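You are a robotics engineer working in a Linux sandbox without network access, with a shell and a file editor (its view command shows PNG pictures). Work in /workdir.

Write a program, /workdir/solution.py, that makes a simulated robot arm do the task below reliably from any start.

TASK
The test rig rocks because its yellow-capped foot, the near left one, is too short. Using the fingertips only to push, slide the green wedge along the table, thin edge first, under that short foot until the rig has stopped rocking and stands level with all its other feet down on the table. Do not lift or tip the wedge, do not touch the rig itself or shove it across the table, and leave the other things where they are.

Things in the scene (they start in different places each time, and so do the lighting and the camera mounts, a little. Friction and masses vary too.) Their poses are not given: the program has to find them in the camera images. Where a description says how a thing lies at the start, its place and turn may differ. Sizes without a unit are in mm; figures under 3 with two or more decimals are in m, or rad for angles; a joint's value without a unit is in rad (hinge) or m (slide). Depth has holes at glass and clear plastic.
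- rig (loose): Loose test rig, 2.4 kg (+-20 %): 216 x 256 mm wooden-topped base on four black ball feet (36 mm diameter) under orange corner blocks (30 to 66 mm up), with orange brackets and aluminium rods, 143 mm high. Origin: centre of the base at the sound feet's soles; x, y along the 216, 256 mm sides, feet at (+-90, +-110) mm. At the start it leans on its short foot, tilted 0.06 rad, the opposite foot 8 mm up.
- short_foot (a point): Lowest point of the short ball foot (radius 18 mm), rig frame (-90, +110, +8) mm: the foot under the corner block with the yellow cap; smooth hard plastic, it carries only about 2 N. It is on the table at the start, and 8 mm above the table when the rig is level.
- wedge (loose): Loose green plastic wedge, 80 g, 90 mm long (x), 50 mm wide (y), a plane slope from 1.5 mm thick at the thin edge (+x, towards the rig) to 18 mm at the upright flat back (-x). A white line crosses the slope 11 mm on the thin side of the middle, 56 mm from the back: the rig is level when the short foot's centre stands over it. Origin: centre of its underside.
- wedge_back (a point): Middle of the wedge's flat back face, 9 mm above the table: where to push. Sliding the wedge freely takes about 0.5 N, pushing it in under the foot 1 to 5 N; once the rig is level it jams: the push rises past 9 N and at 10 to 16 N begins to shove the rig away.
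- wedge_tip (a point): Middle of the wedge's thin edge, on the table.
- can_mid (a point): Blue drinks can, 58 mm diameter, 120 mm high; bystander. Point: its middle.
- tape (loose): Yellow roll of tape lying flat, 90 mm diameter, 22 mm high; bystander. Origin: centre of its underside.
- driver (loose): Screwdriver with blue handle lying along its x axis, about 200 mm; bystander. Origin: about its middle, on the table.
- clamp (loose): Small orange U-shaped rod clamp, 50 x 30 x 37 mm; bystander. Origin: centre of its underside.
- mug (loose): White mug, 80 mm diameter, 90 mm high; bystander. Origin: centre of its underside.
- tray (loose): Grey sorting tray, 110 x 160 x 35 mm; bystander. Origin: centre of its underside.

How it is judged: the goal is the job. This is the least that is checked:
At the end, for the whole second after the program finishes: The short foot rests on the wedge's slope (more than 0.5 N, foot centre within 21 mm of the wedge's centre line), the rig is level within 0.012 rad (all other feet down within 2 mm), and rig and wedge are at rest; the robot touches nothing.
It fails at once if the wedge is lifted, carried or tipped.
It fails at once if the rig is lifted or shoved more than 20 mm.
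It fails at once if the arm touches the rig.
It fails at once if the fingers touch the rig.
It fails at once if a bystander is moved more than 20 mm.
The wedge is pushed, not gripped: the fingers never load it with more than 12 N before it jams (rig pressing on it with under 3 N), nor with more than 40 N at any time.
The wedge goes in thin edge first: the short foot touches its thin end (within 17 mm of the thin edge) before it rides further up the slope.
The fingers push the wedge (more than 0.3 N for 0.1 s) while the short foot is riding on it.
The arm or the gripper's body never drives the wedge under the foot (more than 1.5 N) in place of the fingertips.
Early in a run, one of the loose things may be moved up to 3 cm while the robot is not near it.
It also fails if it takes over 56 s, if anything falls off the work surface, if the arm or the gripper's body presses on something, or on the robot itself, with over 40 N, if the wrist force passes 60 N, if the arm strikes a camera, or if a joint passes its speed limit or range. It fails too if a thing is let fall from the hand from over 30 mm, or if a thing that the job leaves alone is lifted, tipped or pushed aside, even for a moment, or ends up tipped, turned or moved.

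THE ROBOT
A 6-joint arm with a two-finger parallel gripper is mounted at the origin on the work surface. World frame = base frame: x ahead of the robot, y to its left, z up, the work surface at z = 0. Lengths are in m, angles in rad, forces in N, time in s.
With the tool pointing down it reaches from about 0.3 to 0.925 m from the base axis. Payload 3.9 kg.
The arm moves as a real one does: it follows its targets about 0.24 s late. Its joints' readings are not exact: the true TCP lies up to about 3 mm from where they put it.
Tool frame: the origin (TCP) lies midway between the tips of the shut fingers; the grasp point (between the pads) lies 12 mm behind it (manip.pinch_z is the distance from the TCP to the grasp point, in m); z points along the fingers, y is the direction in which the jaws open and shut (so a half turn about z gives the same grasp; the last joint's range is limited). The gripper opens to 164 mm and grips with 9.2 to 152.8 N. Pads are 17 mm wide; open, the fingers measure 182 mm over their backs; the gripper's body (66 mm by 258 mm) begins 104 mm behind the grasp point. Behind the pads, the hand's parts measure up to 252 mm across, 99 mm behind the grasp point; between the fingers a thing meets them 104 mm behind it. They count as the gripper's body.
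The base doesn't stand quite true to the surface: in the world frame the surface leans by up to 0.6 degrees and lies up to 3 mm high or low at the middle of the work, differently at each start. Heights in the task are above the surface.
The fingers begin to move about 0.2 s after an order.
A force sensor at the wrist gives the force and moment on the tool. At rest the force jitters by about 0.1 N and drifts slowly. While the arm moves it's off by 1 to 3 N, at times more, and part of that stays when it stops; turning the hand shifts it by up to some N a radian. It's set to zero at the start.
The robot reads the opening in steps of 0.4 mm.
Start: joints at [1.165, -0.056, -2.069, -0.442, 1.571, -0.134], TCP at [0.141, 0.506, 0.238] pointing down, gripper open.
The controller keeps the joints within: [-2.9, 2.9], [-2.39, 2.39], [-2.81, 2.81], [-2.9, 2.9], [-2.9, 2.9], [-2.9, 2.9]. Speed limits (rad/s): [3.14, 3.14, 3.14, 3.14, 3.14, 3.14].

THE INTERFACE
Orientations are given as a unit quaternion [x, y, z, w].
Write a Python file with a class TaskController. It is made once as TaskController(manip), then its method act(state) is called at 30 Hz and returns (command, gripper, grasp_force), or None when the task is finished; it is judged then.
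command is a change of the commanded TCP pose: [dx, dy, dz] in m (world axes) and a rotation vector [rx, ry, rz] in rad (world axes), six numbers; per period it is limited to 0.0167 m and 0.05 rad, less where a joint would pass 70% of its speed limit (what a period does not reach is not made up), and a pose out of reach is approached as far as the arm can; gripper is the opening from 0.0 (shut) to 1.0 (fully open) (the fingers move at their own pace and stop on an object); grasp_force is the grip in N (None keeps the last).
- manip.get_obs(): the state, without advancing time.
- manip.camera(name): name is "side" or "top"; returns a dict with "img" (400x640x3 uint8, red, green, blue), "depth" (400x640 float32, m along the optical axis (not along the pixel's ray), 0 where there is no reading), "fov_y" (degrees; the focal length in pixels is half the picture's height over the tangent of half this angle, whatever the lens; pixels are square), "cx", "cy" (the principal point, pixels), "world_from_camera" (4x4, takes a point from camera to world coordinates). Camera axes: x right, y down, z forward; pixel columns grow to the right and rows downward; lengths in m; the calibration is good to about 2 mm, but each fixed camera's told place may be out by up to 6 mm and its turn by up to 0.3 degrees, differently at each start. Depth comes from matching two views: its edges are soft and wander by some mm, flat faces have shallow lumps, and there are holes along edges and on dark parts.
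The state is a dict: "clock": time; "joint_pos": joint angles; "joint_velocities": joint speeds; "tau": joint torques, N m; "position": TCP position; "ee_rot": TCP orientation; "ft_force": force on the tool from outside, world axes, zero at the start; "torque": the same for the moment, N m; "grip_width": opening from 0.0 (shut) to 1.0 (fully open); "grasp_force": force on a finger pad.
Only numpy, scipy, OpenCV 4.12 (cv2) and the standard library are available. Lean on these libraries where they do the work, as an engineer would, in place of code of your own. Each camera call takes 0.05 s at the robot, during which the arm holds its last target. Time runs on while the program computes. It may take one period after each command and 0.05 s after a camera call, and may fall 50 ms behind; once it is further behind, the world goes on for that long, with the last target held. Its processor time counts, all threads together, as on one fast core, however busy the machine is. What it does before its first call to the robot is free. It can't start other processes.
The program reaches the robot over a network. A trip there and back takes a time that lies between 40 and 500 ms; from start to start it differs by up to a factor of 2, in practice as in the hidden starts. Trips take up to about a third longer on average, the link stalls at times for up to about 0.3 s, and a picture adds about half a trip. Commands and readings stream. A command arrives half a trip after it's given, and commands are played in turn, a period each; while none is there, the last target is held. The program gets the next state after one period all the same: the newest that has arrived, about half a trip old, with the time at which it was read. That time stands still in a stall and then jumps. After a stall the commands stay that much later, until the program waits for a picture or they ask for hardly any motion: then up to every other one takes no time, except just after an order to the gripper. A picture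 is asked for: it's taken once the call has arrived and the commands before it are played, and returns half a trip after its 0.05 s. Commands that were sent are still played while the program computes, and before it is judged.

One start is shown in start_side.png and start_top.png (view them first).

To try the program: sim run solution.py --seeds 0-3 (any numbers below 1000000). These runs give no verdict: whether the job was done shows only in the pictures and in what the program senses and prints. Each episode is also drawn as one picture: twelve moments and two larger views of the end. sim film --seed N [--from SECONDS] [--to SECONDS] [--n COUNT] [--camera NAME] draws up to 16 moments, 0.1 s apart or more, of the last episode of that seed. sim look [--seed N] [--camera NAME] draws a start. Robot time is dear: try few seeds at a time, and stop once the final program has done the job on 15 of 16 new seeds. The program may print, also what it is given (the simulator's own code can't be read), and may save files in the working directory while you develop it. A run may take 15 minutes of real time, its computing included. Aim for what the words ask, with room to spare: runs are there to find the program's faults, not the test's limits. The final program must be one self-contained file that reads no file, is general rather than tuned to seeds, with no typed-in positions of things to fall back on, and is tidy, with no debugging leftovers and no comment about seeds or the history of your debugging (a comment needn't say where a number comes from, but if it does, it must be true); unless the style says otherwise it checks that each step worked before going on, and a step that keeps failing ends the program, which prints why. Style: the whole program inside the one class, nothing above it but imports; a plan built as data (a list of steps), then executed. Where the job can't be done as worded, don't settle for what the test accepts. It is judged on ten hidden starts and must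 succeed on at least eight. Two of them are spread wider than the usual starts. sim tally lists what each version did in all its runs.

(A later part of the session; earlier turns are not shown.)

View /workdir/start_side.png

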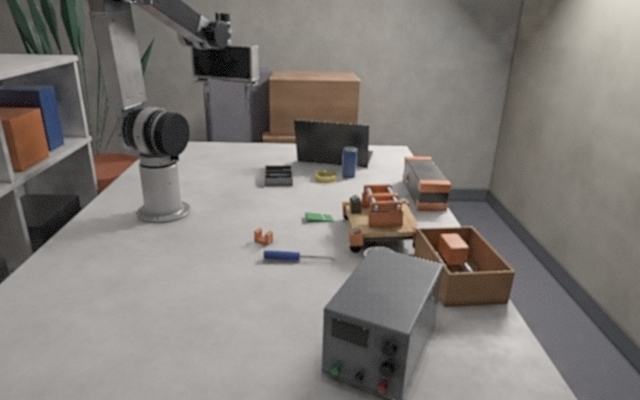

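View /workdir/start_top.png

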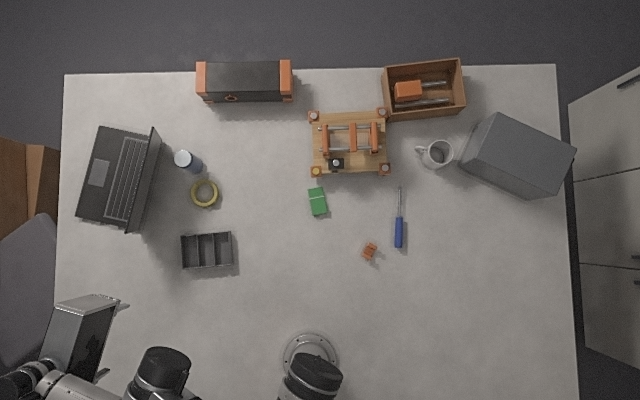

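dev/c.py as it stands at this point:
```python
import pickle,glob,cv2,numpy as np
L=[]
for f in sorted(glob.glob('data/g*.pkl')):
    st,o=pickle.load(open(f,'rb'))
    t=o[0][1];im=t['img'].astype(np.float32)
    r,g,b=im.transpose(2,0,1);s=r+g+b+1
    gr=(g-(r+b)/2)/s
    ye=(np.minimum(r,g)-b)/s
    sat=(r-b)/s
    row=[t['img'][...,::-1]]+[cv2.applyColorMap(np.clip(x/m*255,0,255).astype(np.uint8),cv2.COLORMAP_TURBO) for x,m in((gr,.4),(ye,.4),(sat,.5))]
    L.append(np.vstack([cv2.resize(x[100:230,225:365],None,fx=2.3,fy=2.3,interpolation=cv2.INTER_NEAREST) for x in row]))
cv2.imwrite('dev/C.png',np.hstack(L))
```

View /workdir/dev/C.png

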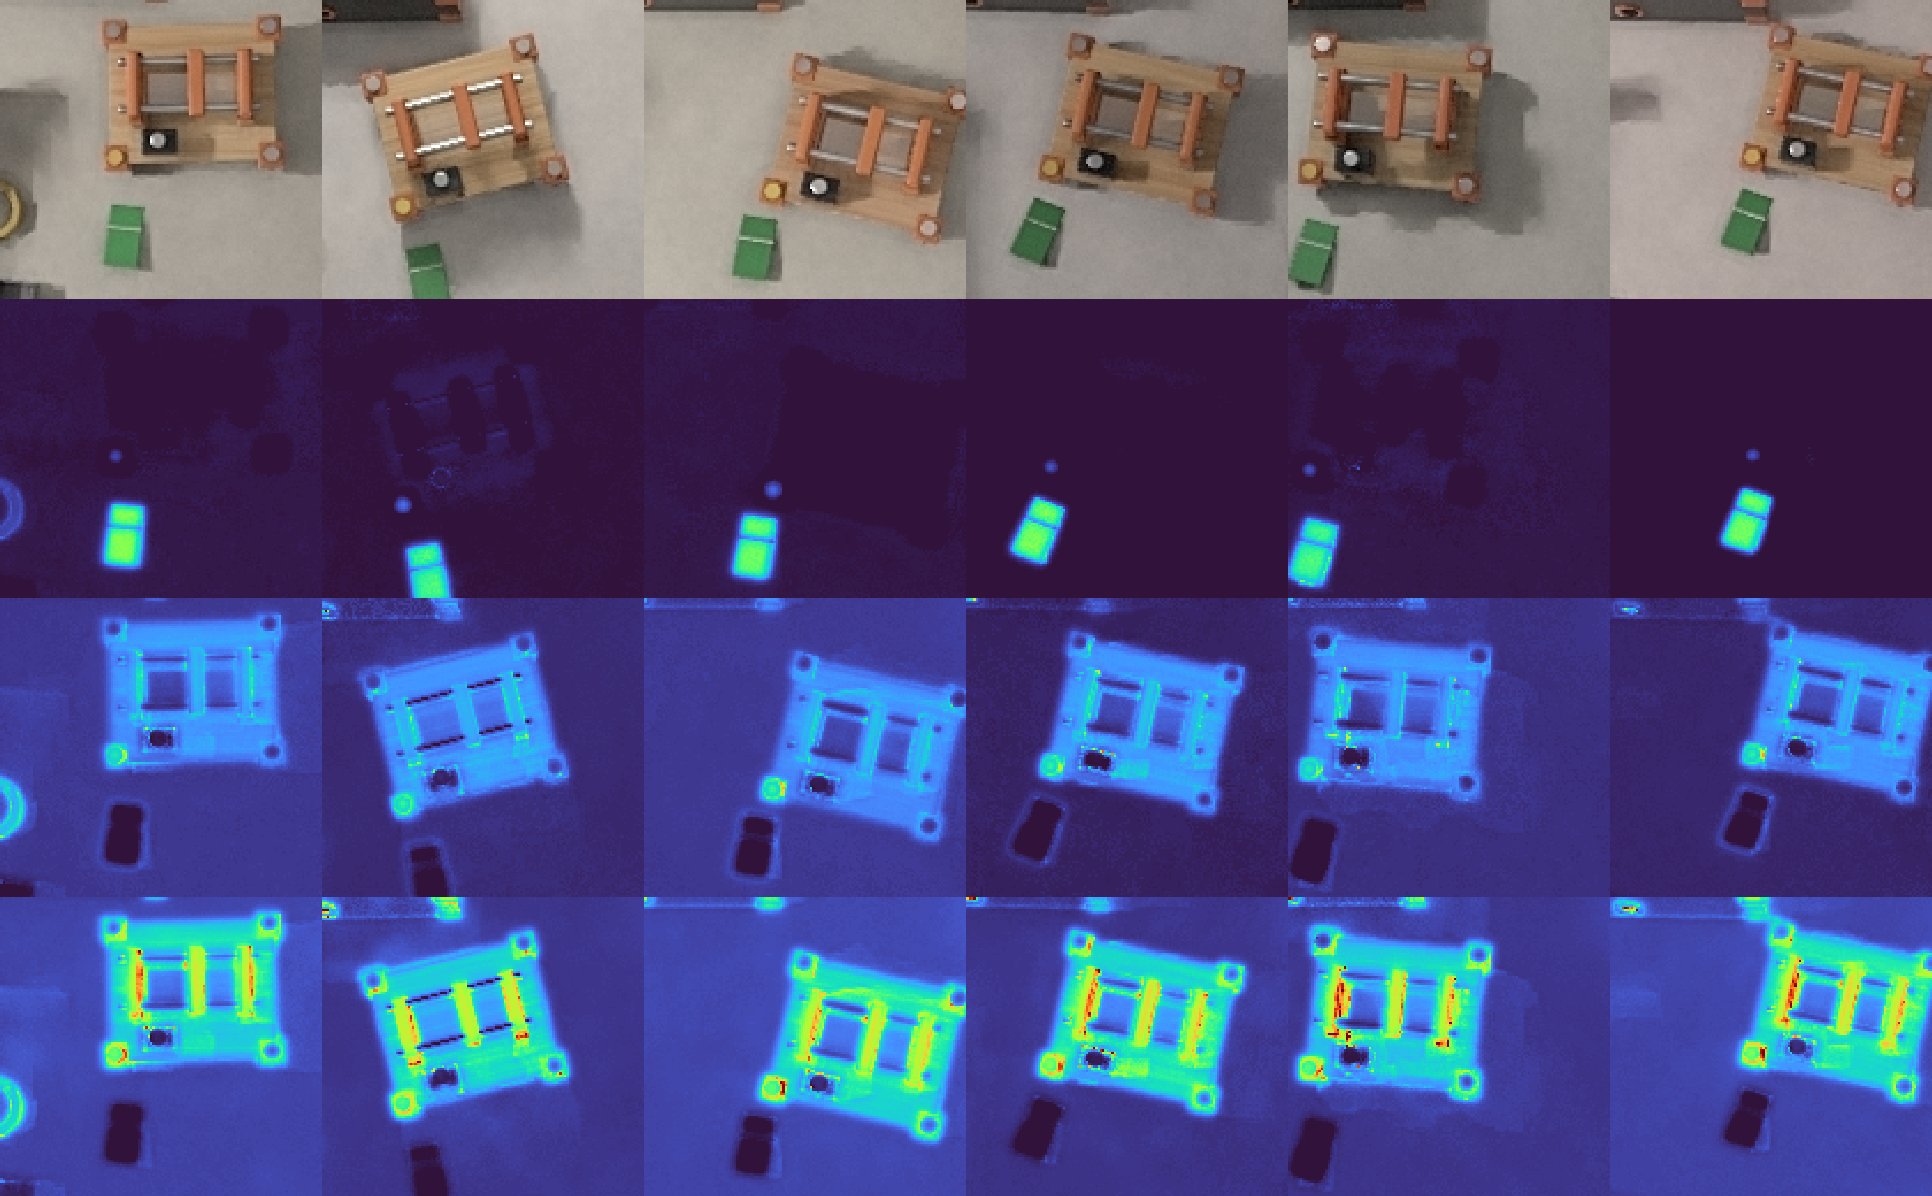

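```bash
cd /workdir; cat > dev/per.py <<'E'
import cv2
import numpy as np
from scipy import ndimage, optimize, special
from scipy.spatial.transform import Rotation

class P:
    WEDGE_CORNERS = np.array([[x, y, z] for y in (-0.025, 0.025)
                              for x, z in ((-0.045, 0), (-0.045, 0.018), (0.045, 0), (0.045, 0.0015))])
    CAPS = np.array([[-0.09, 0.11], [0.09, 0.11], [0.09, -0.11], [-0.09, -0.11]])
    table=None
    def digest(self, cam):
        depth = cam["depth"]
        rows, cols = depth.shape
        focal = rows / 2 / np.tan(np.radians(cam["fov_y"]) / 2)
        pose = np.asarray(cam["world_from_camera"])
        v, u = np.mgrid[:rows, :cols].astype(np.float32)
        local = np.dstack([(u - cam["cx"]) / focal * depth, (v - cam["cy"]) / focal * depth, depth]).astype(np.float32)
        points = cv2.transform(local, pose[:3])
        points[depth <= 0] = np.nan
        if self.table is None:
            self.table = self.fit_table(points)
        rgb = cam["img"].astype(np.float32)
        return dict(rgb=rgb, points=points, pose=pose, focal=focal, centre=np.array([cam["cx"], cam["cy"]]),
                    height=points[..., 2] - self.table_z(points),
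                    green=rgb[..., 1] - (rgb[..., 0] + rgb[..., 2]) / 2)
    def fit_table(self, points):
        p = points[::3, ::3].reshape(-1, 3)
        p = p[(np.abs(p[:, 2]) < 0.03) & (p[:, 0] > 0.15) & (np.hypot(p[:, 0], p[:, 1]) < 0.85)]
        return self.fit_plane(p,(0.015,0.008,0.005,0.005))
    def fit_plane(self,p,bands):
        a = np.c_[p[:, :2], np.ones(len(p))]
        plane = np.array([0, 0, np.median(p[:, 2])])
        for band in bands:
            keep = np.abs(a @ plane - p[:, 2]) < band
            plane = np.linalg.lstsq(a[keep], p[keep, 2], rcond=None)[0]
        return plane
    def table_z(self, p):
        return p[..., 0] * self.table[0] + p[..., 1] * self.table[1] + self.table[2]
    def project(self, view, p):
        local = (p - view["pose"][:3, 3]) @ view["pose"][:3, :3]
        return local[..., :2] / local[..., 2:] * view["focal"] + view["centre"]
    def place(self, pose, local):
        c, s = np.cos(pose[2]), np.sin(pose[2])
        p = np.stack([pose[0] + c * local[..., 0] - s * local[..., 1], pose[1] + s * local[..., 0] + c * local[..., 1], local[..., 2]], -1)
        p[..., 2] += self.table_z(p)
        return p
    def find_wedge(self, view, guess=None):
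        rgb,h=view["rgb"],view["height"]
        mask = (rgb[..., 1] > 1.15 * rgb[..., 0]+3) & (rgb[..., 1] > 1.1 * rgb[..., 2]+3) & (np.abs(h - 0.008) < 0.025)
        mask = cv2.morphologyEx(mask.astype(np.uint8), cv2.MORPH_CLOSE, np.ones((5, 5)))
        n, labels, stats, _ = cv2.connectedComponentsWithStats(mask)
        if n < 2 or stats[1:, 4].max() < 80:
            return None
        blob = labels == 1 + np.argmax(stats[1:, 4])
        if guess is None:
            seen=blob & np.isfinite(h)
            xy = view["points"][seen][:, :2]
            mid = xy.mean(0)
            axis = np.linalg.svd(xy - mid, full_matrices=False)[2][0]
            if (xy - mid) @ axis @ h[seen] > 0:
                axis = -axis
            guess = [*mid, np.arctan2(axis[1], axis[0])]
        hidden = cv2.dilate((h > 0.03).astype(np.uint8), np.ones((5, 5))) > 0
        use = (cv2.dilate(blob.astype(np.uint8), np.ones((9, 9))) > 0) & ~hidden
        px = np.argwhere(use)[:, ::-1].astype(float)
        green = view["green"][use]
        full = np.percentile(view["green"][blob], 80)
        line = np.array([[0.011, -0.025, 0.0077], [0.011, 0.025, 0.0077]])
        def residual(q):
            uv = self.project(view, self.place(q, self.WEDGE_CORNERS))
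            hull = uv[cv2.convexHull(uv.astype(np.float32), returnPoints=False)[:, 0]]
            edge = np.roll(hull, -1, 0) - hull
            normal = np.c_[-edge[:, 1], edge[:, 0]] / np.linalg.norm(edge, axis=1)[:, None]
            inside = (px @ normal.T - (hull * normal).sum(1)).min(1)
            a, b = self.project(view, self.place(q, line))
            across = (px - a) @ np.array([a[1] - b[1], b[0] - a[0]]) / np.linalg.norm(b - a)
            model = special.ndtr(inside / 1.2) * (1 - 0.45 * np.exp(-0.5 * (across / 1.2) ** 2))
            return q[3] * model + q[4] - green / full
        fit = optimize.least_squares(residual, [*guess, 1, 0], x_scale=[0.003, 0.003, 0.1, 0.3, 0.3], loss="soft_l1", f_scale=0.15, max_nfev=25, xtol=1e-4, ftol=1e-4)
        self.dbg=(np.sqrt(np.mean(fit.fun**2)),fit.x[3:],full)
        return fit.x[:3]
    def find_rig(self, view):
        rgb, h = view["rgb"], view["height"]
        blur=cv2.GaussianBlur(rgb,(0,0),1.0)
        r,g,b=blur.transpose(2,0,1)
        yellow = np.where((h > 0.045) & (h < 0.08) & (r>g) & (g-b>0.15*g), g - (r + b) / 2, -99)
        raised=cv2.erode(((h>0.04)|np.isnan(h)).astype(np.uint8),np.ones((3,3)))>0
        yellow[~raised]=-99
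        v, u = np.unravel_index(np.argmax(yellow), h.shape)
        cap=view["points"][v,u]
        logg=np.log(rgb[...,1]+10)
        disc=cv2.GaussianBlur(logg,(0,0),2.0)-cv2.GaussianBlur(logg,(0,0),3.2)
        warm=(r-b)/(r+g+b+1)
        ring=cv2.GaussianBlur(warm,(0,0),3.5)-cv2.GaussianBlur(warm,(0,0),1.5)
        ring=np.where((h>0.05)&(h<0.09),ring,0)
        ring=cv2.dilate(ring,np.ones((3,3)))
        caps=np.c_[self.CAPS-self.CAPS[0],np.full(4,0.068)]
        yaws=np.arange(-np.pi,np.pi,0.015)
        uv=np.array([self.project(view,self.place([*cap[:2],a],caps)) for a in yaws])
        score=ndimage.map_coordinates(ring,[uv[:,1:,1],uv[:,1:,0]],order=1)
        k=np.argmax(score.sum(1))
        found=[]
        for p in uv[k]:
            u0,v0=np.round(p).astype(int)-3
            patch=cv2.resize(disc[v0:v0+7,u0:u0+7],None,fx=9,fy=9,interpolation=cv2.INTER_CUBIC)
            found.append((np.array(cv2.minMaxLoc(patch)[3])-4)/9+[u0,v0])
        found=np.array(found)
        def res(q):
            return (self.project(view,self.place(q,np.c_[self.CAPS,0.069+np.array([-.008,0,.008,0])]))-found).ravel()
        fit=optimize.least_squares(res,[*self.place([*cap[:2],yaws[k]],np.array([.09,-.11,0]))[:2],yaws[k]])
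        self.dbg2=(yellow[v,u],score[k].round(3),fit.fun.round(2),[round(float(np.nanmedian(h[int(p[1]+.5)-1:int(p[1]+.5)+2,int(p[0]+.5)-1:int(p[0]+.5)+2])),4) for p in found])
        return fit.x
if __name__=='__main__':
    import pickle,glob,time
    np.set_printoptions(precision=4,suppress=True,linewidth=200)
    for f in sorted(glob.glob('data/g*.pkl')):
        st,o=pickle.load(open(f,'rb'));p=P()
        for i in (0,2):
            t=time.time();v=p.digest(o[i][1]);t1=time.time();w=p.find_wedge(v);t2=time.time();r=p.find_rig(v);t3=time.time()
            foot=p.place(r,np.array([-.09,.11,0]));d=foot[:2]-w[:2];c,s=np.cos(w[2]),np.sin(w[2])
            print(f,w,r,'rel %.1f %.1f'%(1e3*(c*d[0]+s*d[1]),1e3*(-s*d[0]+c*d[1])),p.dbg,p.table,np.array([t1-t,t2-t1,t3-t2]));print('   ',p.dbg2)
E
python3 dev/per.py
```

```text
data/g0_874.pkl [ 0.5055  0.0968 -0.0818] [ 0.706  -0.      0.0394] rel 105.2 18.2 (np.float64(0.0701728445374379), array([0.8786, 0.0741]), np.float32(55.0)) [ 0.0093 -0.0001 -0.0064] [0.0459 0.0365 0.0391]
    (np.float32(10.22113), array([0.026, 0.03 , 0.036], dtype=float32), array([ 0.1 ,  0.12,  0.37,  0.11, -0.09, -0.06, -0.37, -0.16]), [0.0633, 0.0729, 0.0834, 0.0695])
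data/g0_874.pkl [ 0.5055  0.0968 -0.0815] [0.706  0.0001 0.039 ] rel 105.2 18.3 (np.float64(0.07018133471696189), array([0.8782, 0.0731]), np.float32(55.0)) [ 0.0093 -0.0001 -0.0064] [0.0162 0.0174 0.0375]
    (np.float32(10.302048), array([0.025, 0.031, 0.035], dtype=float32), array([ 0.06,  0.11,  0.35,  0.09, -0.1 , -0.04, -0.3 , -0.15]), [0.0627, 0.0723, 0.0807, 0.0729])
data/g1_867.pkl [0.47   0.1132 0.1981] [0.6789 0.0539 0.2222] rel 100.5 8.6 (np.float64(0.10635992727257725), array([0.8344, 0.0481]), np.float32(44.0)) [-0.0104  0.0047  0.0029] [0.023  0.0295 0.0373]
    (np.float32(20.189651), array([0.032, 0.028, 0.035], dtype=float32), array([-0.62, -0.3 ,  0.19,  0.74,  0.32, -0.22,  0.11, -0.22]), [0.0623, 0.074, 0.0825, 0.0722])
data/g1_867.pkl [0.47   0.1132 0.198 ] [0.6789 0.0539 0.2222] rel 100.5 8.6 (np.float64(0.10446607882654906), array([0.8324, 0.0497]), np.float32(44.0)) [-0.0104  0.0047  0.0029] [0.0088 0.0196 0.037 ]
    (np.float32(20.201187), array([0.032, 0.028, 0.035], dtype=float32), array([-0.62, -0.3 ,  0.19,  0.74,  0.32, -0.22,  0.11, -0.22]), [0.0631, 0.0702, 0.0806, 0.0739])
data/g2_864.pkl [ 0.514   0.0877 -0.162 ] [ 0.6476 -0.0725 -0.2432] rel 76.9 -19.6 (np.float64(0.06962615896209033), array([0.8702, 0.0721]), np.float32(48.0)) [0.0001 0.0072 0.0021] [0.018  0.0252 0.0416]
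    (np.float32(19.400696), array([0.031, 0.048, 0.039], dtype=float32), array([ 0.14,  0.23,  0.06, -0.23, -0.05, -0.06, -0.14,  0.07]), [0.0633, 0.072, 0.0771, 0.0735])
data/g2_864.pkl [ 0.514   0.0877 -0.1606] [ 0.6476 -0.0725 -0.2432] rel 76.9 -19.7 (np.float64(0.06886220374255839), array([0.869 , 0.0721]), np.float32(48.0)) [0.0001 0.0072 0.0021] [0.014  0.0192 0.0352]
    (np.float32(19.527832), array([0.031, 0.048, 0.039], dtype=float32), array([ 0.14,  0.23,  0.06, -0.23, -0.05, -0.06, -0.14,  0.07]), [0.0639, 0.0695, 0.0786, 0.0713])
data/g3_868.pkl [ 0.5362  0.1472 -0.371 ] [ 0.6855 -0.0022 -0.2025] rel 86.1 8.2 (np.float64(0.07976588126385256), array([0.9394, 0.0087]), np.float32(38.0)) [0.0049 0.0076 0.0002] [0.0206 0.0261 0.038 ]
    (np.float32(10.444183), array([0.027, 0.026, 0.031], dtype=float32), array([ 0.04,  0.15,  0.28,  0.18,  0.1 , -0.53, -0.42,  0.2 ]), [0.0654, 0.0725, 0.0787, 0.0706])
data/g3_868.pkl [ 0.5362  0.1473 -0.3724] [ 0.6854 -0.0022 -0.203 ] rel 86.1 8.3 (np.float64(0.07828550925926514), array([0.929 , 0.0068]), np.float32(38.5)) [0.0049 0.0076 0.0002] [0.0215 0.0266 0.0345]
    (np.float32(10.342224), array([0.027, 0.027, 0.032], dtype=float32), array([ 0.03,  0.15,  0.3 ,  0.2 ,  0.11, -0.59, -0.44,  0.24]), [0.0635, 0.0716, 0.0782, 0.0697])
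data/g4_1622.pkl [ 0.4985  0.2152 -0.2831] [ 0.6854  0.0912 -0.1138] rel 106.9 26.4 (np.float64(0.07084649413503298), array([0.8674, 0.072 ]), np.float32(42.5)) [-0.0008  0.0092 -0.0016] [0.036  0.027  0.0406]
    (np.float32(11.117294), array([0.047, 0.038, 0.048], dtype=float32), array([-0.3 , -0.23,  0.08,  0.48,  0.22, -0.32, -0.  ,  0.07]), [0.0615, 0.0701, 0.0786, 0.0728])
data/g4_1622.pkl [ 0.4985  0.2152 -0.283 ] [ 0.6853  0.0912 -0.1124] rel 106.7 26.2 (np.float64(0.07083738693499261), array([0.8703, 0.0706]), np.float32(42.5)) [-0.0008  0.0092 -0.0016] [0.0177 0.0317 0.0393]
    (np.float32(11.021866), array([0.047, 0.037, 0.047], dtype=float32), array([-0.27, -0.27,  0.04,  0.55,  0.3 , -0.34, -0.07,  0.06]), [0.0611, 0.0701, 0.0799, 0.0675])
data/g5_1619.pkl [ 0.5518  0.0725 -0.3326] [ 0.7026 -0.0648 -0.2136] rel 84.9 18.0 (np.float64(0.0812591214294435), array([ 0.9527, -0.0234]), np.float32(44.0)) [-0.0076 -0.0018  0.0058] [0.0249 0.0224 0.0358]
    (np.float32(12.009171), array([0.029, 0.036, 0.038], dtype=float32), array([-0.23, -0.03,  0.18,  0.25,  0.13, -0.43, -0.08,  0.21]), [0.064, 0.0715, 0.0782, 0.0713])
data/g5_1619.pkl [ 0.5518  0.0725 -0.3326] [ 0.7026 -0.0648 -0.2136] rel 84.9 18.0 (np.float64(0.08212495655663657), array([ 0.9641, -0.0252]), np.float32(43.5)) [-0.0076 -0.0018  0.0058] [0.0185 0.0244 0.0384]
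    (np.float32(11.897614), array([0.029, 0.036, 0.038], dtype=float32), array([-0.23, -0.03,  0.18,  0.25,  0.13, -0.43, -0.08,  0.21]), [0.0642, 0.0697, 0.0745, 0.0718])
```

```bash
cd /workdir; (sed '/^if __name__/,$d' dev/per.py; cat <<'E'
import pickle
class TaskController(P):
    def __init__(s,m):
        s.m=m;s.g=s.run();s.log=[];s.pics=[];s.grip=0.12;s.tag=''
    def act(s,st):
        s.st=st
        try: d=next(s.g)
        except StopIteration:
            pickle.dump((s.log,s.pics),open('/workdir/data/e1.pkl','wb'));return None
        s.log.append((s.tag,st,s.p.copy()))
        return d,s.grip,20
    def step(s,p,R):
        d=np.r_[p-s.p,(R*s.R.inv()).as_rotvec()];s.p=p;s.R=R;return d
    def move(s,p,R,T):
        p0,R0=s.p,s.R;rv=(R*R0.inv()).as_rotvec();n=int(T*30)
        for i in range(1,n+1):
            a=(1-np.cos(np.pi*i/n))/2
            yield s.step(p0+a*(p-p0),Rotation.from_rotvec(a*rv)*R0)
    def wait(s,T):
        for i in range(int(T*30)): yield np.zeros(6)
    def pic(s,n):
        s.pics.append((n,s.m.camera('top'),s.m.camera('side'),s.m.get_obs()))
    def run(s):
        s.p=s.st['position'].copy();s.R=Rotation.from_quat(s.st['ee_rot'])
        s.pic('start');v=s.digest(s.pics[-1][1]);w=s.find_wedge(v)
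        ori=lambda th,t:Rotation.from_euler('ZXY',[th,np.pi,t])
        R=ori(w[2],0.35)
        p=s.place(w,np.array([-.085,0,.15]));s.tag='go'
        yield from s.move(p,R,3)
        p[2]-=.12
        p=s.place(w,np.array([-.085,0,.03]))
        yield from s.move(p,R,1.5);yield from s.wait(.8);s.pic('hover')
        v=s.digest(s.pics[-1][1]);print(w,s.find_wedge(v),s.find_rig(v));w=s.find_wedge(v)
        p=s.place(w,np.array([-.085,0,.014]))
        yield from s.move(p,R,.7);yield from s.wait(.8)
        f0=s.st['ft_force'].copy();s.tag='touch'
        for i in range(200):
            yield s.step(s.p-[0,0,.004/30],R)
            if s.st['ft_force'][2]-f0[2]>3:break
        z=s.st['position'][2];print('touch',z,s.table_z(s.p),s.p[2])
        yield from s.wait(.8);s.tag='up'
        yield from s.move(np.r_[s.p[:2],z+.004],R,.6);yield from s.wait(.8);s.pic('low')
        d=np.array([np.cos(w[2]),np.sin(w[2]),0]);d[2]=d[:2]@s.table[:2]
        s.tag='push';f0=s.st['ft_force'].copy()
        for i in range(150): yield s.step(s.p+d*.015/30,R)
        yield from s.wait(.8);s.pic('mid')
        for i in range(600):
            yield s.step(s.p+d*.005/30,R)
            if (f0-s.st['ft_force'])@d>9:break
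        s.tag='hold'
        yield from s.wait(1.2);s.pic('jam');s.tag='back'
        yield from s.move(s.p-d*.03,R,1.5);yield from s.wait(.8);s.pic('end')
E
) > dev/e1.py; sim run dev/e1.py --seeds 1
```

```text
seed 1: ran (50.72 s, 0.07 s of it while the program computed)
  peaks (forces smoothed over 0.04 s; joint_speed as a share of its limit): {'wrist_N': 1.71, 'joint_speed': 0.25}
  printed:
    [0.47000953 0.11319429 0.19812301] [0.46898999 0.11290913 0.20603183] [0.67901176 0.05394655 0.22184448]
    touch 0.03238562146631204 -0.0006653821212778887 -0.013332048787944493
seed 1 drawn, picture: /workdir/pics/film_7_1.png
1 run
```

View /workdir/pics/film_7_1.png

```bash
cd /workdir; python3 -c "
import pickle,numpy as np,cv2
np.set_printoptions(precision=4,suppress=True,linewidth=200)
log,pics=pickle.load(open('data/e1.pkl','rb'))
for t,s,p in log[::20][:40]: print(t,round(s['clock'],2),p,s['position'],s['joint_pos'],s['ft_force'].round(2))
L=[np.vstack([cv2.resize(a['img'][130:330,190:370,::-1],None,fx=3.5,fy=3.5,interpolation=cv2.INTER_CUBIC),cv2.resize(b['img'][90:270,190:370,::-1],None,fx=3.5,fy=3.5,interpolation=cv2.INTER_CUBIC)]) for n,a,b,s in pics[1:4]]
cv2.imwrite('dev/E.png',np.hstack(L))"
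```

View /workdir/dev/E.png

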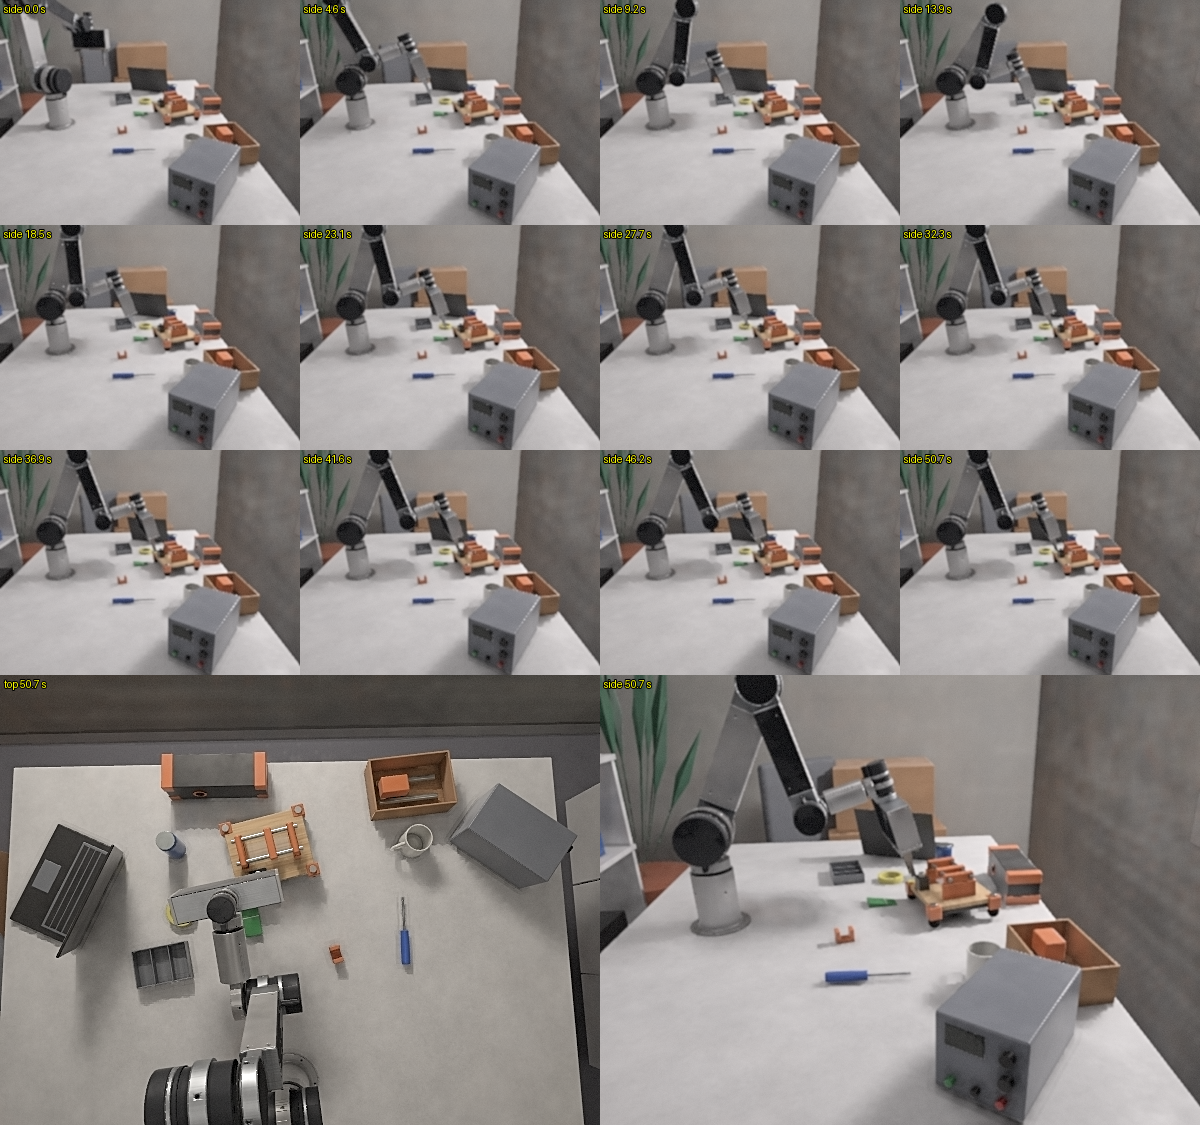

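```text
go 0.0 [0.1409 0.5052 0.238 ] [0.1408 0.5054 0.238 ] [ 1.1648 -0.0562 -2.0695 -0.4414  1.5708 -0.1342] [0. 0. 0.]
go 1.3 [0.1724 0.4528 0.2266] [0.1453 0.4981 0.2369] [ 1.1526 -0.0723 -2.093  -0.4562  1.5684 -0.1264] [-0.53  0.8   1.27]
go 1.96 [0.2466 0.3294 0.1998] [0.1912 0.4233 0.2209] [ 1.0125 -0.2183 -2.3088 -0.5892  1.544  -0.0675] [-0.2   0.73 -0.22]
go 2.62 [0.3289 0.1926 0.1702] [0.2692 0.295  0.193 ] [ 0.6864 -0.4038 -2.6073 -0.8165  1.5295 -0.0521] [0.69 0.58 1.93]
go 3.29 [0.3807 0.1065 0.1515] [0.3486 0.1672 0.1693] [ 0.2577 -0.3672 -2.8043 -1.1588  1.5792 -0.126 ] [-0.05  0.66 -1.25]
go 3.96 [0.3867 0.0965 0.1325] [0.3973 0.1049 0.1692] [ 0.0492 -0.2392 -2.8074 -1.3269  1.6201 -0.1509] [-1.09 -0.17 -1.07]
go 4.62 [0.3867 0.0965 0.0558] [0.4123 0.1041 0.1468] [ 0.0463 -0.0652 -2.8076 -1.4859  1.619  -0.1441] [-0.61 -0.    0.45]
go 5.29 [0.3867 0.0965 0.0293] [0.4342 0.1098 0.0856] [ 0.0629  0.3574 -2.8076 -1.8841  1.6102 -0.1291] [-1.09 -0.49 -0.58]
go 6.73 [0.3867 0.0964 0.029 ] [0.4364 0.1107 0.0733] [ 0.0663  0.4415 -2.8076 -1.9667  1.6079 -0.1266] [-1.29  0.08  0.05]
go 7.41 [0.3858 0.0955 0.0133] [0.4372 0.1107 0.0682] [ 0.0663  0.4753 -2.8077 -1.9999  1.6077 -0.1267] [-1.05 -0.39  0.33]
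go 8.07 [0.3858 0.0955 0.0133] [0.4382 0.1107 0.0577] [ 0.0662  0.5457 -2.8077 -2.069   1.6076 -0.1269] [-0.56  0.11  0.09]
touch 8.72 [0.3858 0.0955 0.0111] [0.4383 0.1105 0.0571] [ 0.0657  0.5497 -2.8076 -2.0728  1.6077 -0.1272] [-0.71  0.07  0.06]
touch 9.37 [0.3858 0.0955 0.0084] [0.4385 0.1105 0.0547] [ 0.0657  0.5657 -2.8076 -2.0888  1.6075 -0.1272] [-0.73  0.02  0.15]
touch 10.07 [0.3858 0.0955 0.0057] [0.4386 0.1105 0.0519] [ 0.0657  0.5849 -2.8076 -2.1078  1.6075 -0.1272] [-0.69  0.11 -0.17]
touch 10.73 [0.3858 0.0955 0.0031] [0.4388 0.1104 0.0492] [ 0.0657  0.6032 -2.8076 -2.1262  1.6073 -0.1272] [-0.57  0.01 -0.1 ]
touch 11.4 [0.3858 0.0955 0.0004] [0.4388 0.1106 0.0465] [ 0.0661  0.6217 -2.8076 -2.1445  1.6074 -0.1269] [-0.39 -0.04 -0.17]
touch 12.06 [ 0.3858  0.0955 -0.0023] [0.4388 0.1106 0.0438] [ 0.0661  0.64   -2.8076 -2.1628  1.6074 -0.1269] [-0.57 -0.15  0.04]
touch 12.72 [ 0.3858  0.0955 -0.0049] [0.4388 0.1106 0.0412] [ 0.0661  0.6584 -2.8076 -2.1813  1.6073 -0.1269] [-1.03  0.08  0.41]
touch 13.38 [ 0.3858  0.0955 -0.0076] [0.4387 0.1106 0.0385] [ 0.0661  0.6764 -2.8076 -2.199   1.6074 -0.1269] [-0.57  0.32  0.2 ]
touch 14.05 [ 0.3858  0.0955 -0.0103] [0.4385 0.1106 0.0357] [ 0.0661  0.6949 -2.8076 -2.2172  1.6074 -0.1268] [-0.58  0.19 -0.03]
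touch 14.74 [ 0.3858  0.0955 -0.0129] [0.4382 0.1105 0.0328] [ 0.066   0.7137 -2.8076 -2.2355  1.6074 -0.1268] [-0.76  0.07  0.15]
touch 15.4 [ 0.3858  0.0955 -0.0133] [0.4379 0.1106 0.0305] [ 0.0661  0.7289 -2.8076 -2.2502  1.6074 -0.1268] [-0.62  0.03 -0.22]
up 16.07 [0.3858 0.0955 0.0275] [0.4379 0.1105 0.031 ] [ 0.0661  0.7252 -2.8077 -2.2465  1.6073 -0.1269] [-1.18 -0.29 -1.13]
up 16.73 [0.3858 0.0955 0.0364] [0.4318 0.1102 0.0749] [ 0.0662  0.3994 -2.8075 -1.9102  1.6074 -0.1268] [-1.    0.41  0.2 ]
push 18.16 [0.3912 0.0966 0.0363] [0.4362 0.1105 0.0795] [ 0.0662  0.3809 -2.798  -1.8892  1.6074 -0.1267] [-0.96  0.17 -0.03]
push 18.82 [0.401  0.0987 0.0362] [0.4439 0.1121 0.0795] [ 0.0691  0.3801 -2.7755 -1.8662  1.6067 -0.124 ] [-0.84 -0.2  -0.28]
push 19.49 [0.4107 0.1007 0.0361] [0.4539 0.1142 0.0797] [ 0.0728  0.3802 -2.7467 -1.8382  1.6056 -0.1204] [-0.76 -0.25  0.02]
push 20.16 [0.4205 0.1028 0.0361] [0.4636 0.1162 0.0793] [ 0.0762  0.3831 -2.7183 -1.8124  1.6046 -0.1171] [-0.92  0.48  0.03]
push 20.82 [0.4303 0.1048 0.036 ] [0.4733 0.1182 0.0792] [ 0.0795  0.3868 -2.6901 -1.7878  1.6037 -0.114 ] [-0.99 -0.2   0.07]
push 21.5 [0.4401 0.1069 0.0359] [0.4833 0.1203 0.0791] [ 0.0827  0.3915 -2.6616 -1.7642  1.6028 -0.1109] [-1.24  0.17 -0.13]
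push 22.15 [0.4499 0.1089 0.0358] [0.4929 0.1223 0.0791] [ 0.0855  0.397  -2.6342 -1.7423  1.602  -0.1082] [-0.67  0.21 -0.29]
push 22.83 [0.4592 0.1109 0.0357] [0.5029 0.1244 0.0789] [ 0.0884  0.4035 -2.6055 -1.7202  1.6012 -0.1054] [-0.58  0.12  0.1 ]
push 23.5 [0.4592 0.1109 0.0357] [0.5095 0.1258 0.0789] [ 0.0902  0.4081 -2.5866 -1.706   1.6007 -0.1037] [-0.81  0.12 -0.1 ]
push 24.89 [0.462  0.1114 0.0357] [0.5101 0.1259 0.0789] [ 0.0904  0.4087 -2.5847 -1.7046  1.6006 -0.1035] [-0.71 -0.06 -0.1 ]
push 25.56 [0.4652 0.1121 0.0356] [0.5132 0.1265 0.0788] [ 0.0912  0.4109 -2.5758 -1.698   1.6004 -0.1027] [-0.62  0.07 -0.4 ]
push 26.23 [0.4685 0.1128 0.0356] [0.5165 0.1272 0.0788] [ 0.0921  0.4134 -2.5665 -1.6911  1.6001 -0.1018] [-0.49 -0.04 -0.45]
push 26.8 [0.4718 0.1135 0.0356] [0.5193 0.1278 0.0788] [ 0.0928  0.4155 -2.5585 -1.6854  1.6    -0.1012] [-1.   -0.35  0.13]
push 27.55 [0.475  0.1142 0.0355] [0.5225 0.1285 0.0787] [ 0.0937  0.4182 -2.5491 -1.6786  1.5997 -0.1003] [-0.76 -0.18 -0.27]
push 28.23 [0.4783 0.1149 0.0355] [0.5258 0.1292 0.0787] [ 0.0945  0.4209 -2.5396 -1.6719  1.5995 -0.0995] [-0.27  0.13 -0.23]
push 28.89 [0.4816 0.1155 0.0355] [0.5291 0.1299 0.0787] [ 0.0954  0.4236 -2.5303 -1.6652  1.5992 -0.0988] [-0.7   0.12 -0.17]
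```

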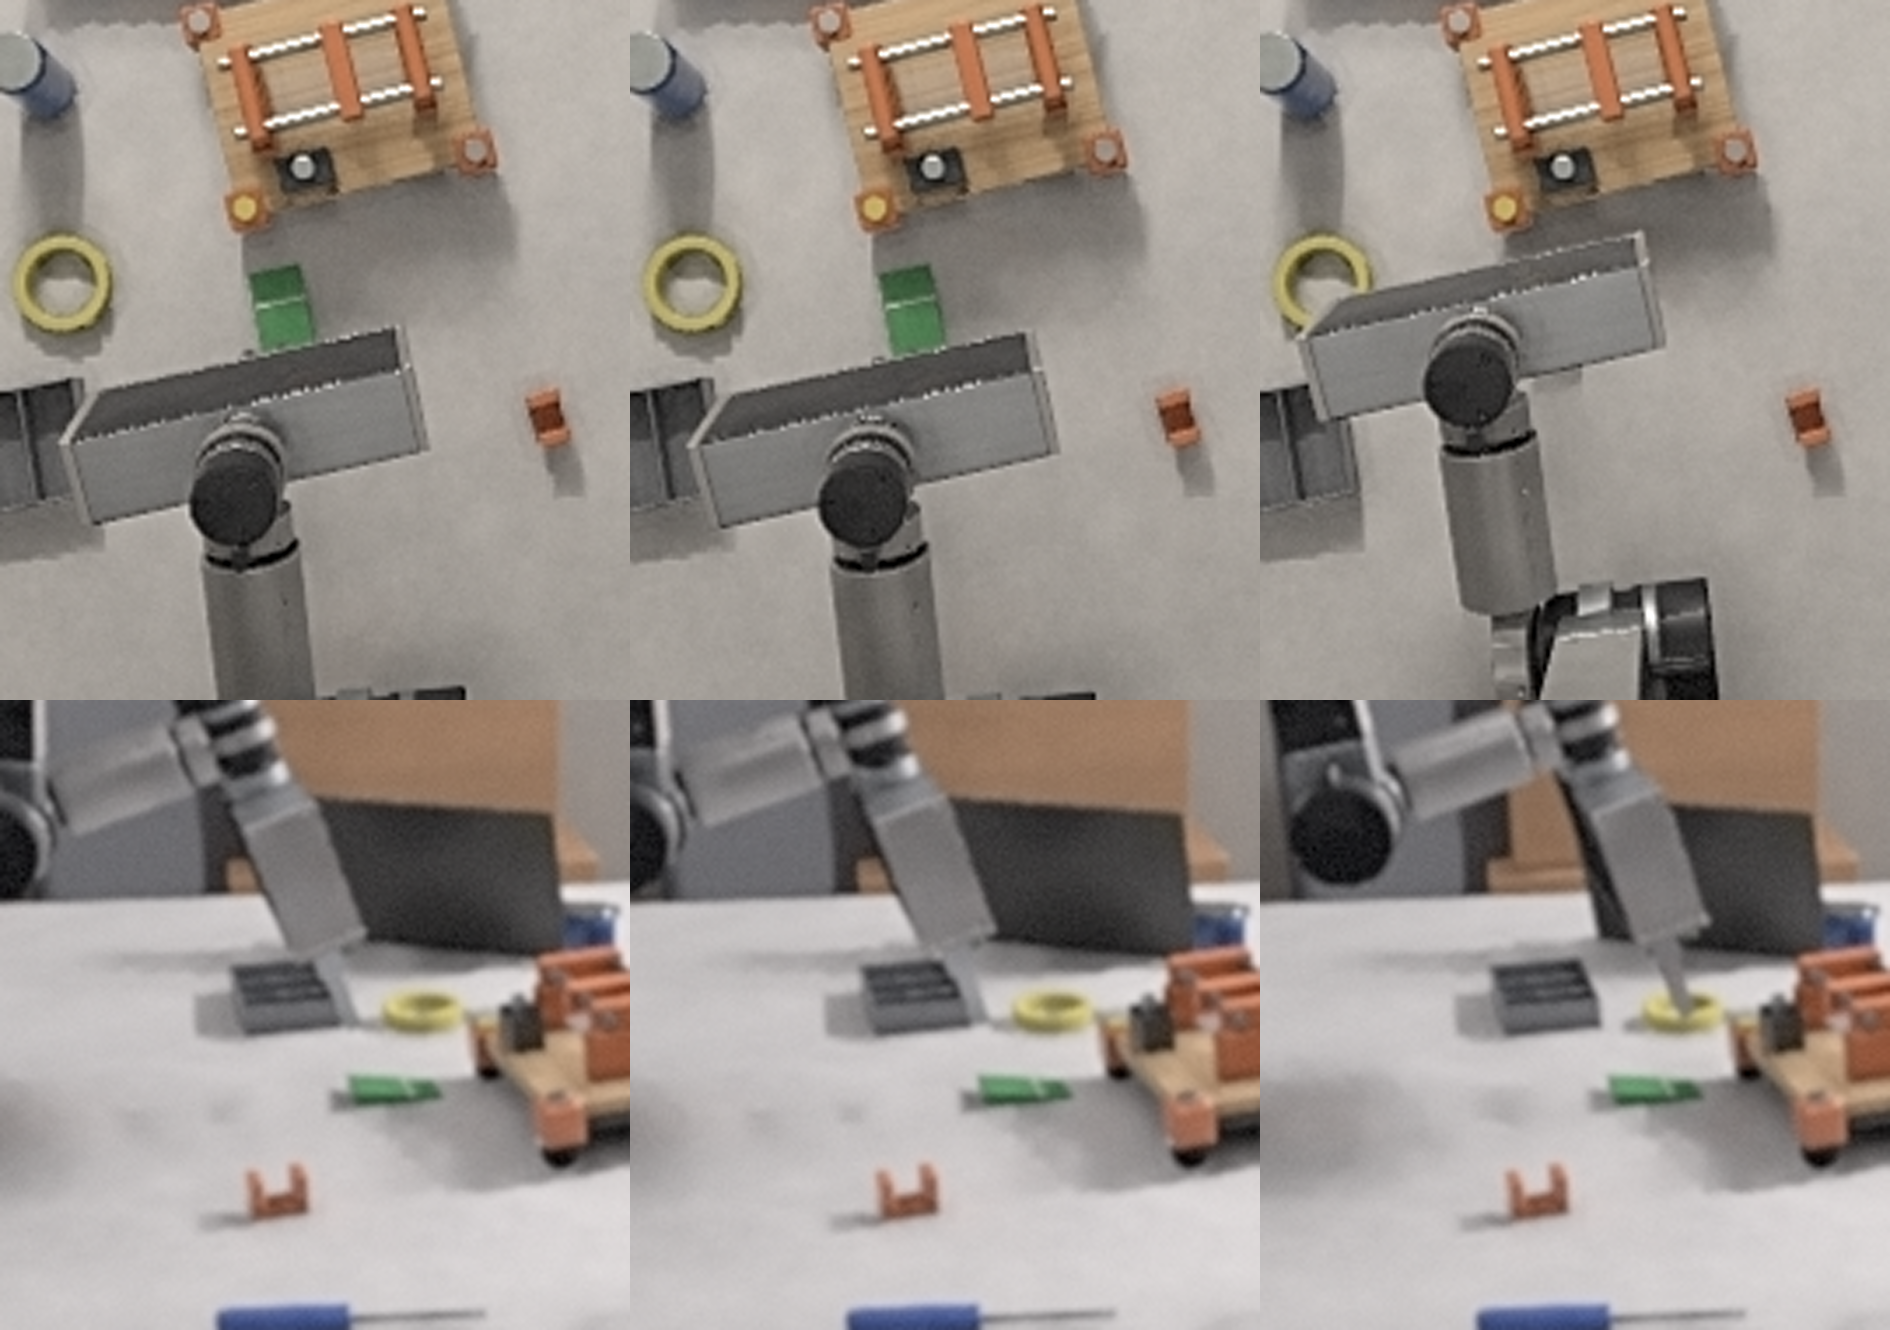

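```bash
cd /workdir; cat > dev/kin.py <<'E'
import pickle,numpy as np
from scipy.spatial.transform import Rotation as Ro
from scipy.optimize import least_squares
np.set_printoptions(precision=4,suppress=True,linewidth=200)
log,pics=pickle.load(open('data/e1.pkl','rb'))
Q=np.array([s['joint_pos'] for _,s,_ in log]);P=np.array([s['position'] for _,s,_ in log]);R=Ro.from_quat([s['ee_rot'] for _,s,_ in log]).as_matrix()
def fk(x):
    h,a,b,c,d,o,r0=x
    a1=Q[:,1];a2=a1-Q[:,2];a3=a2+Q[:,3]
    r=r0+a*np.sin(a1)+b*np.sin(a2)+c*np.sin(a3);z=h+a*np.cos(a1)+b*np.cos(a2)+c*np.cos(a3)
    return np.c_[r*np.cos(Q[:,0])-o*np.sin(Q[:,0]),r*np.sin(Q[:,0])+o*np.cos(Q[:,0]),z]+d*R[:,:,2]
f=least_squares(lambda x:(fk(x)-P).ravel(),[.3,.4,.4,.15,.3,.07,0]);print(f.x,np.abs(f.fun).max())
h,a,b,c,d,o,r0=f.x
m=np.sqrt(a*a+b*b+2*a*b*np.cos(2.81));print(m)
for t in (-.3,-.2,-.1,0,.1,.2,.3,.35,.45):
  out=[]
  for z in (0.005,.03,.06,.1,.15):
    dz=z+d*np.cos(t)-c*np.sin(t)-h
    out.append(np.hypot(r0+np.sqrt(max(m*m-dz*dz,0))+c*np.cos(t)+d*np.sin(t),o))
  print(t,np.array(out))
E
python3 dev/kin.py
```

```text
[0.2735 0.423  0.3556 0.2226 0.3053 0.0702 0.    ] 3.608224830031759e-16
0.14466612575568585
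-0.3 [0.2468 0.223  0.154  0.1412 0.1412]
-0.2 [0.2899 0.2714 0.2321 0.1725 0.1725]
-0.1 [0.3313 0.3178 0.2907 0.2036 0.2036]
0 [0.3693 0.3604 0.3418 0.291  0.2335]
0.1 [0.4023 0.3978 0.3861 0.3553 0.2616]
0.2 [0.4287 0.4289 0.4233 0.4046 0.3465]
0.3 [0.4467 0.452  0.4525 0.4434 0.4112]
0.35 [0.4518 0.4601 0.4638 0.4591 0.4352]
0.45 [0.4517 0.4676 0.4787 0.483  0.4725]
```

```bash
cd /workdir; cat > dev/h.py <<'E'
import pickle,numpy as np,cv2,sys
sys.path.insert(0,'dev')
from per import *
np.set_printoptions(precision=4,suppress=True,linewidth=200)
log,pics=pickle.load(open('data/e1.pkl','rb'))
p=P();v=p.digest(pics[0][1]);r=p.find_rig(v)
pts=v['points'].reshape(-1,3);h=v['height'].ravel();c,s=np.cos(r[2]),np.sin(r[2]);d=pts[:,:2]-r[:2];x=c*d[:,0]+s*d[:,1];y=-s*d[:,0]+c*d[:,1]
for x0 in np.arange(-.12,-.02,.01):
    print('%.2f'%x0,[int(1e3*np.nanmax(np.r_[0,h[(x>x0)&(x<x0+.01)&(y>y0)&(y<y0+.02)]])) for y0 in np.arange(-.14,.14,.02)])
L=[]
for n,a,b,st in pics[1:6:2]:
    v=p.digest(a);R=Rotation.from_quat(st['ee_rot']).as_matrix();q=(v['points'].reshape(-1,3)-st['position'])@R
    q=q[np.isfinite(q[:,0])&(np.abs(q[:,0])<.08)&(np.abs(q[:,1])<.16)&(q[:,2]<0)]
    im=np.full((620,650,3),255,np.uint8)
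    for u in q:
        col=cv2.applyColorMap(np.uint8([[np.clip(-u[2]/.4*255,0,255)]]),cv2.COLORMAP_TURBO)[0,0].tolist()
        cv2.circle(im,(int(325+u[1]*2000),int(160-u[0]*2000)),2,col,-1)
        cv2.circle(im,(int(325+u[1]*2000),int(620+u[2]*800)),1,col,-1)
    L.append(im)
    k=(np.abs(q[:,0])<.02)&(np.abs(q[:,1])>.07)&(np.abs(q[:,1])<.115);print(n,np.percentile(q[k,2],[10,50,90]))
cv2.imwrite('dev/H.png',np.hstack(L))
E
python3 dev/h.py
```

View /workdir/dev/H.png

```text
-0.12 [6, 5, 3, 1, 5, 2, 3, 2, 3, 4, 6, 2, 1, 6, 7]
-0.11 [63, 69, 63, 4, 4, 5, 2, 3, 5, 7, 5, 58, 62, 54, 5]
-0.10 [70, 74, 67, 63, 63, 62, 63, 65, 96, 100, 80, 63, 66, 54, 5]
-0.09 [69, 74, 67, 66, 66, 64, 63, 73, 106, 113, 101, 62, 67, 59, 3]
-0.08 [62, 73, 69, 65, 64, 64, 65, 71, 108, 110, 100, 62, 61, 53, 4]
-0.07 [33, 67, 70, 69, 69, 68, 63, 70, 103, 110, 95, 60, 59, 20, 5]
-0.06 [12, 65, 71, 114, 70, 65, 67, 70, 94, 94, 110, 101, 60, 36, 4]
-0.05 [6, 71, 130, 143, 68, 67, 137, 66, 69, 67, 135, 130, 63, 33, 3]
-0.04 [16, 68, 135, 142, 133, 133, 138, 136, 130, 130, 138, 133, 63, 30, 5]
-0.03 [18, 69, 127, 143, 126, 0, 141, 136, 59, 120, 140, 132, 82, 30, 4]
hover [-0.2568 -0.2545 -0.252 ]
mid [-0.257  -0.2547 -0.2521]
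end [-0.2575 -0.255  -0.252 ]
```

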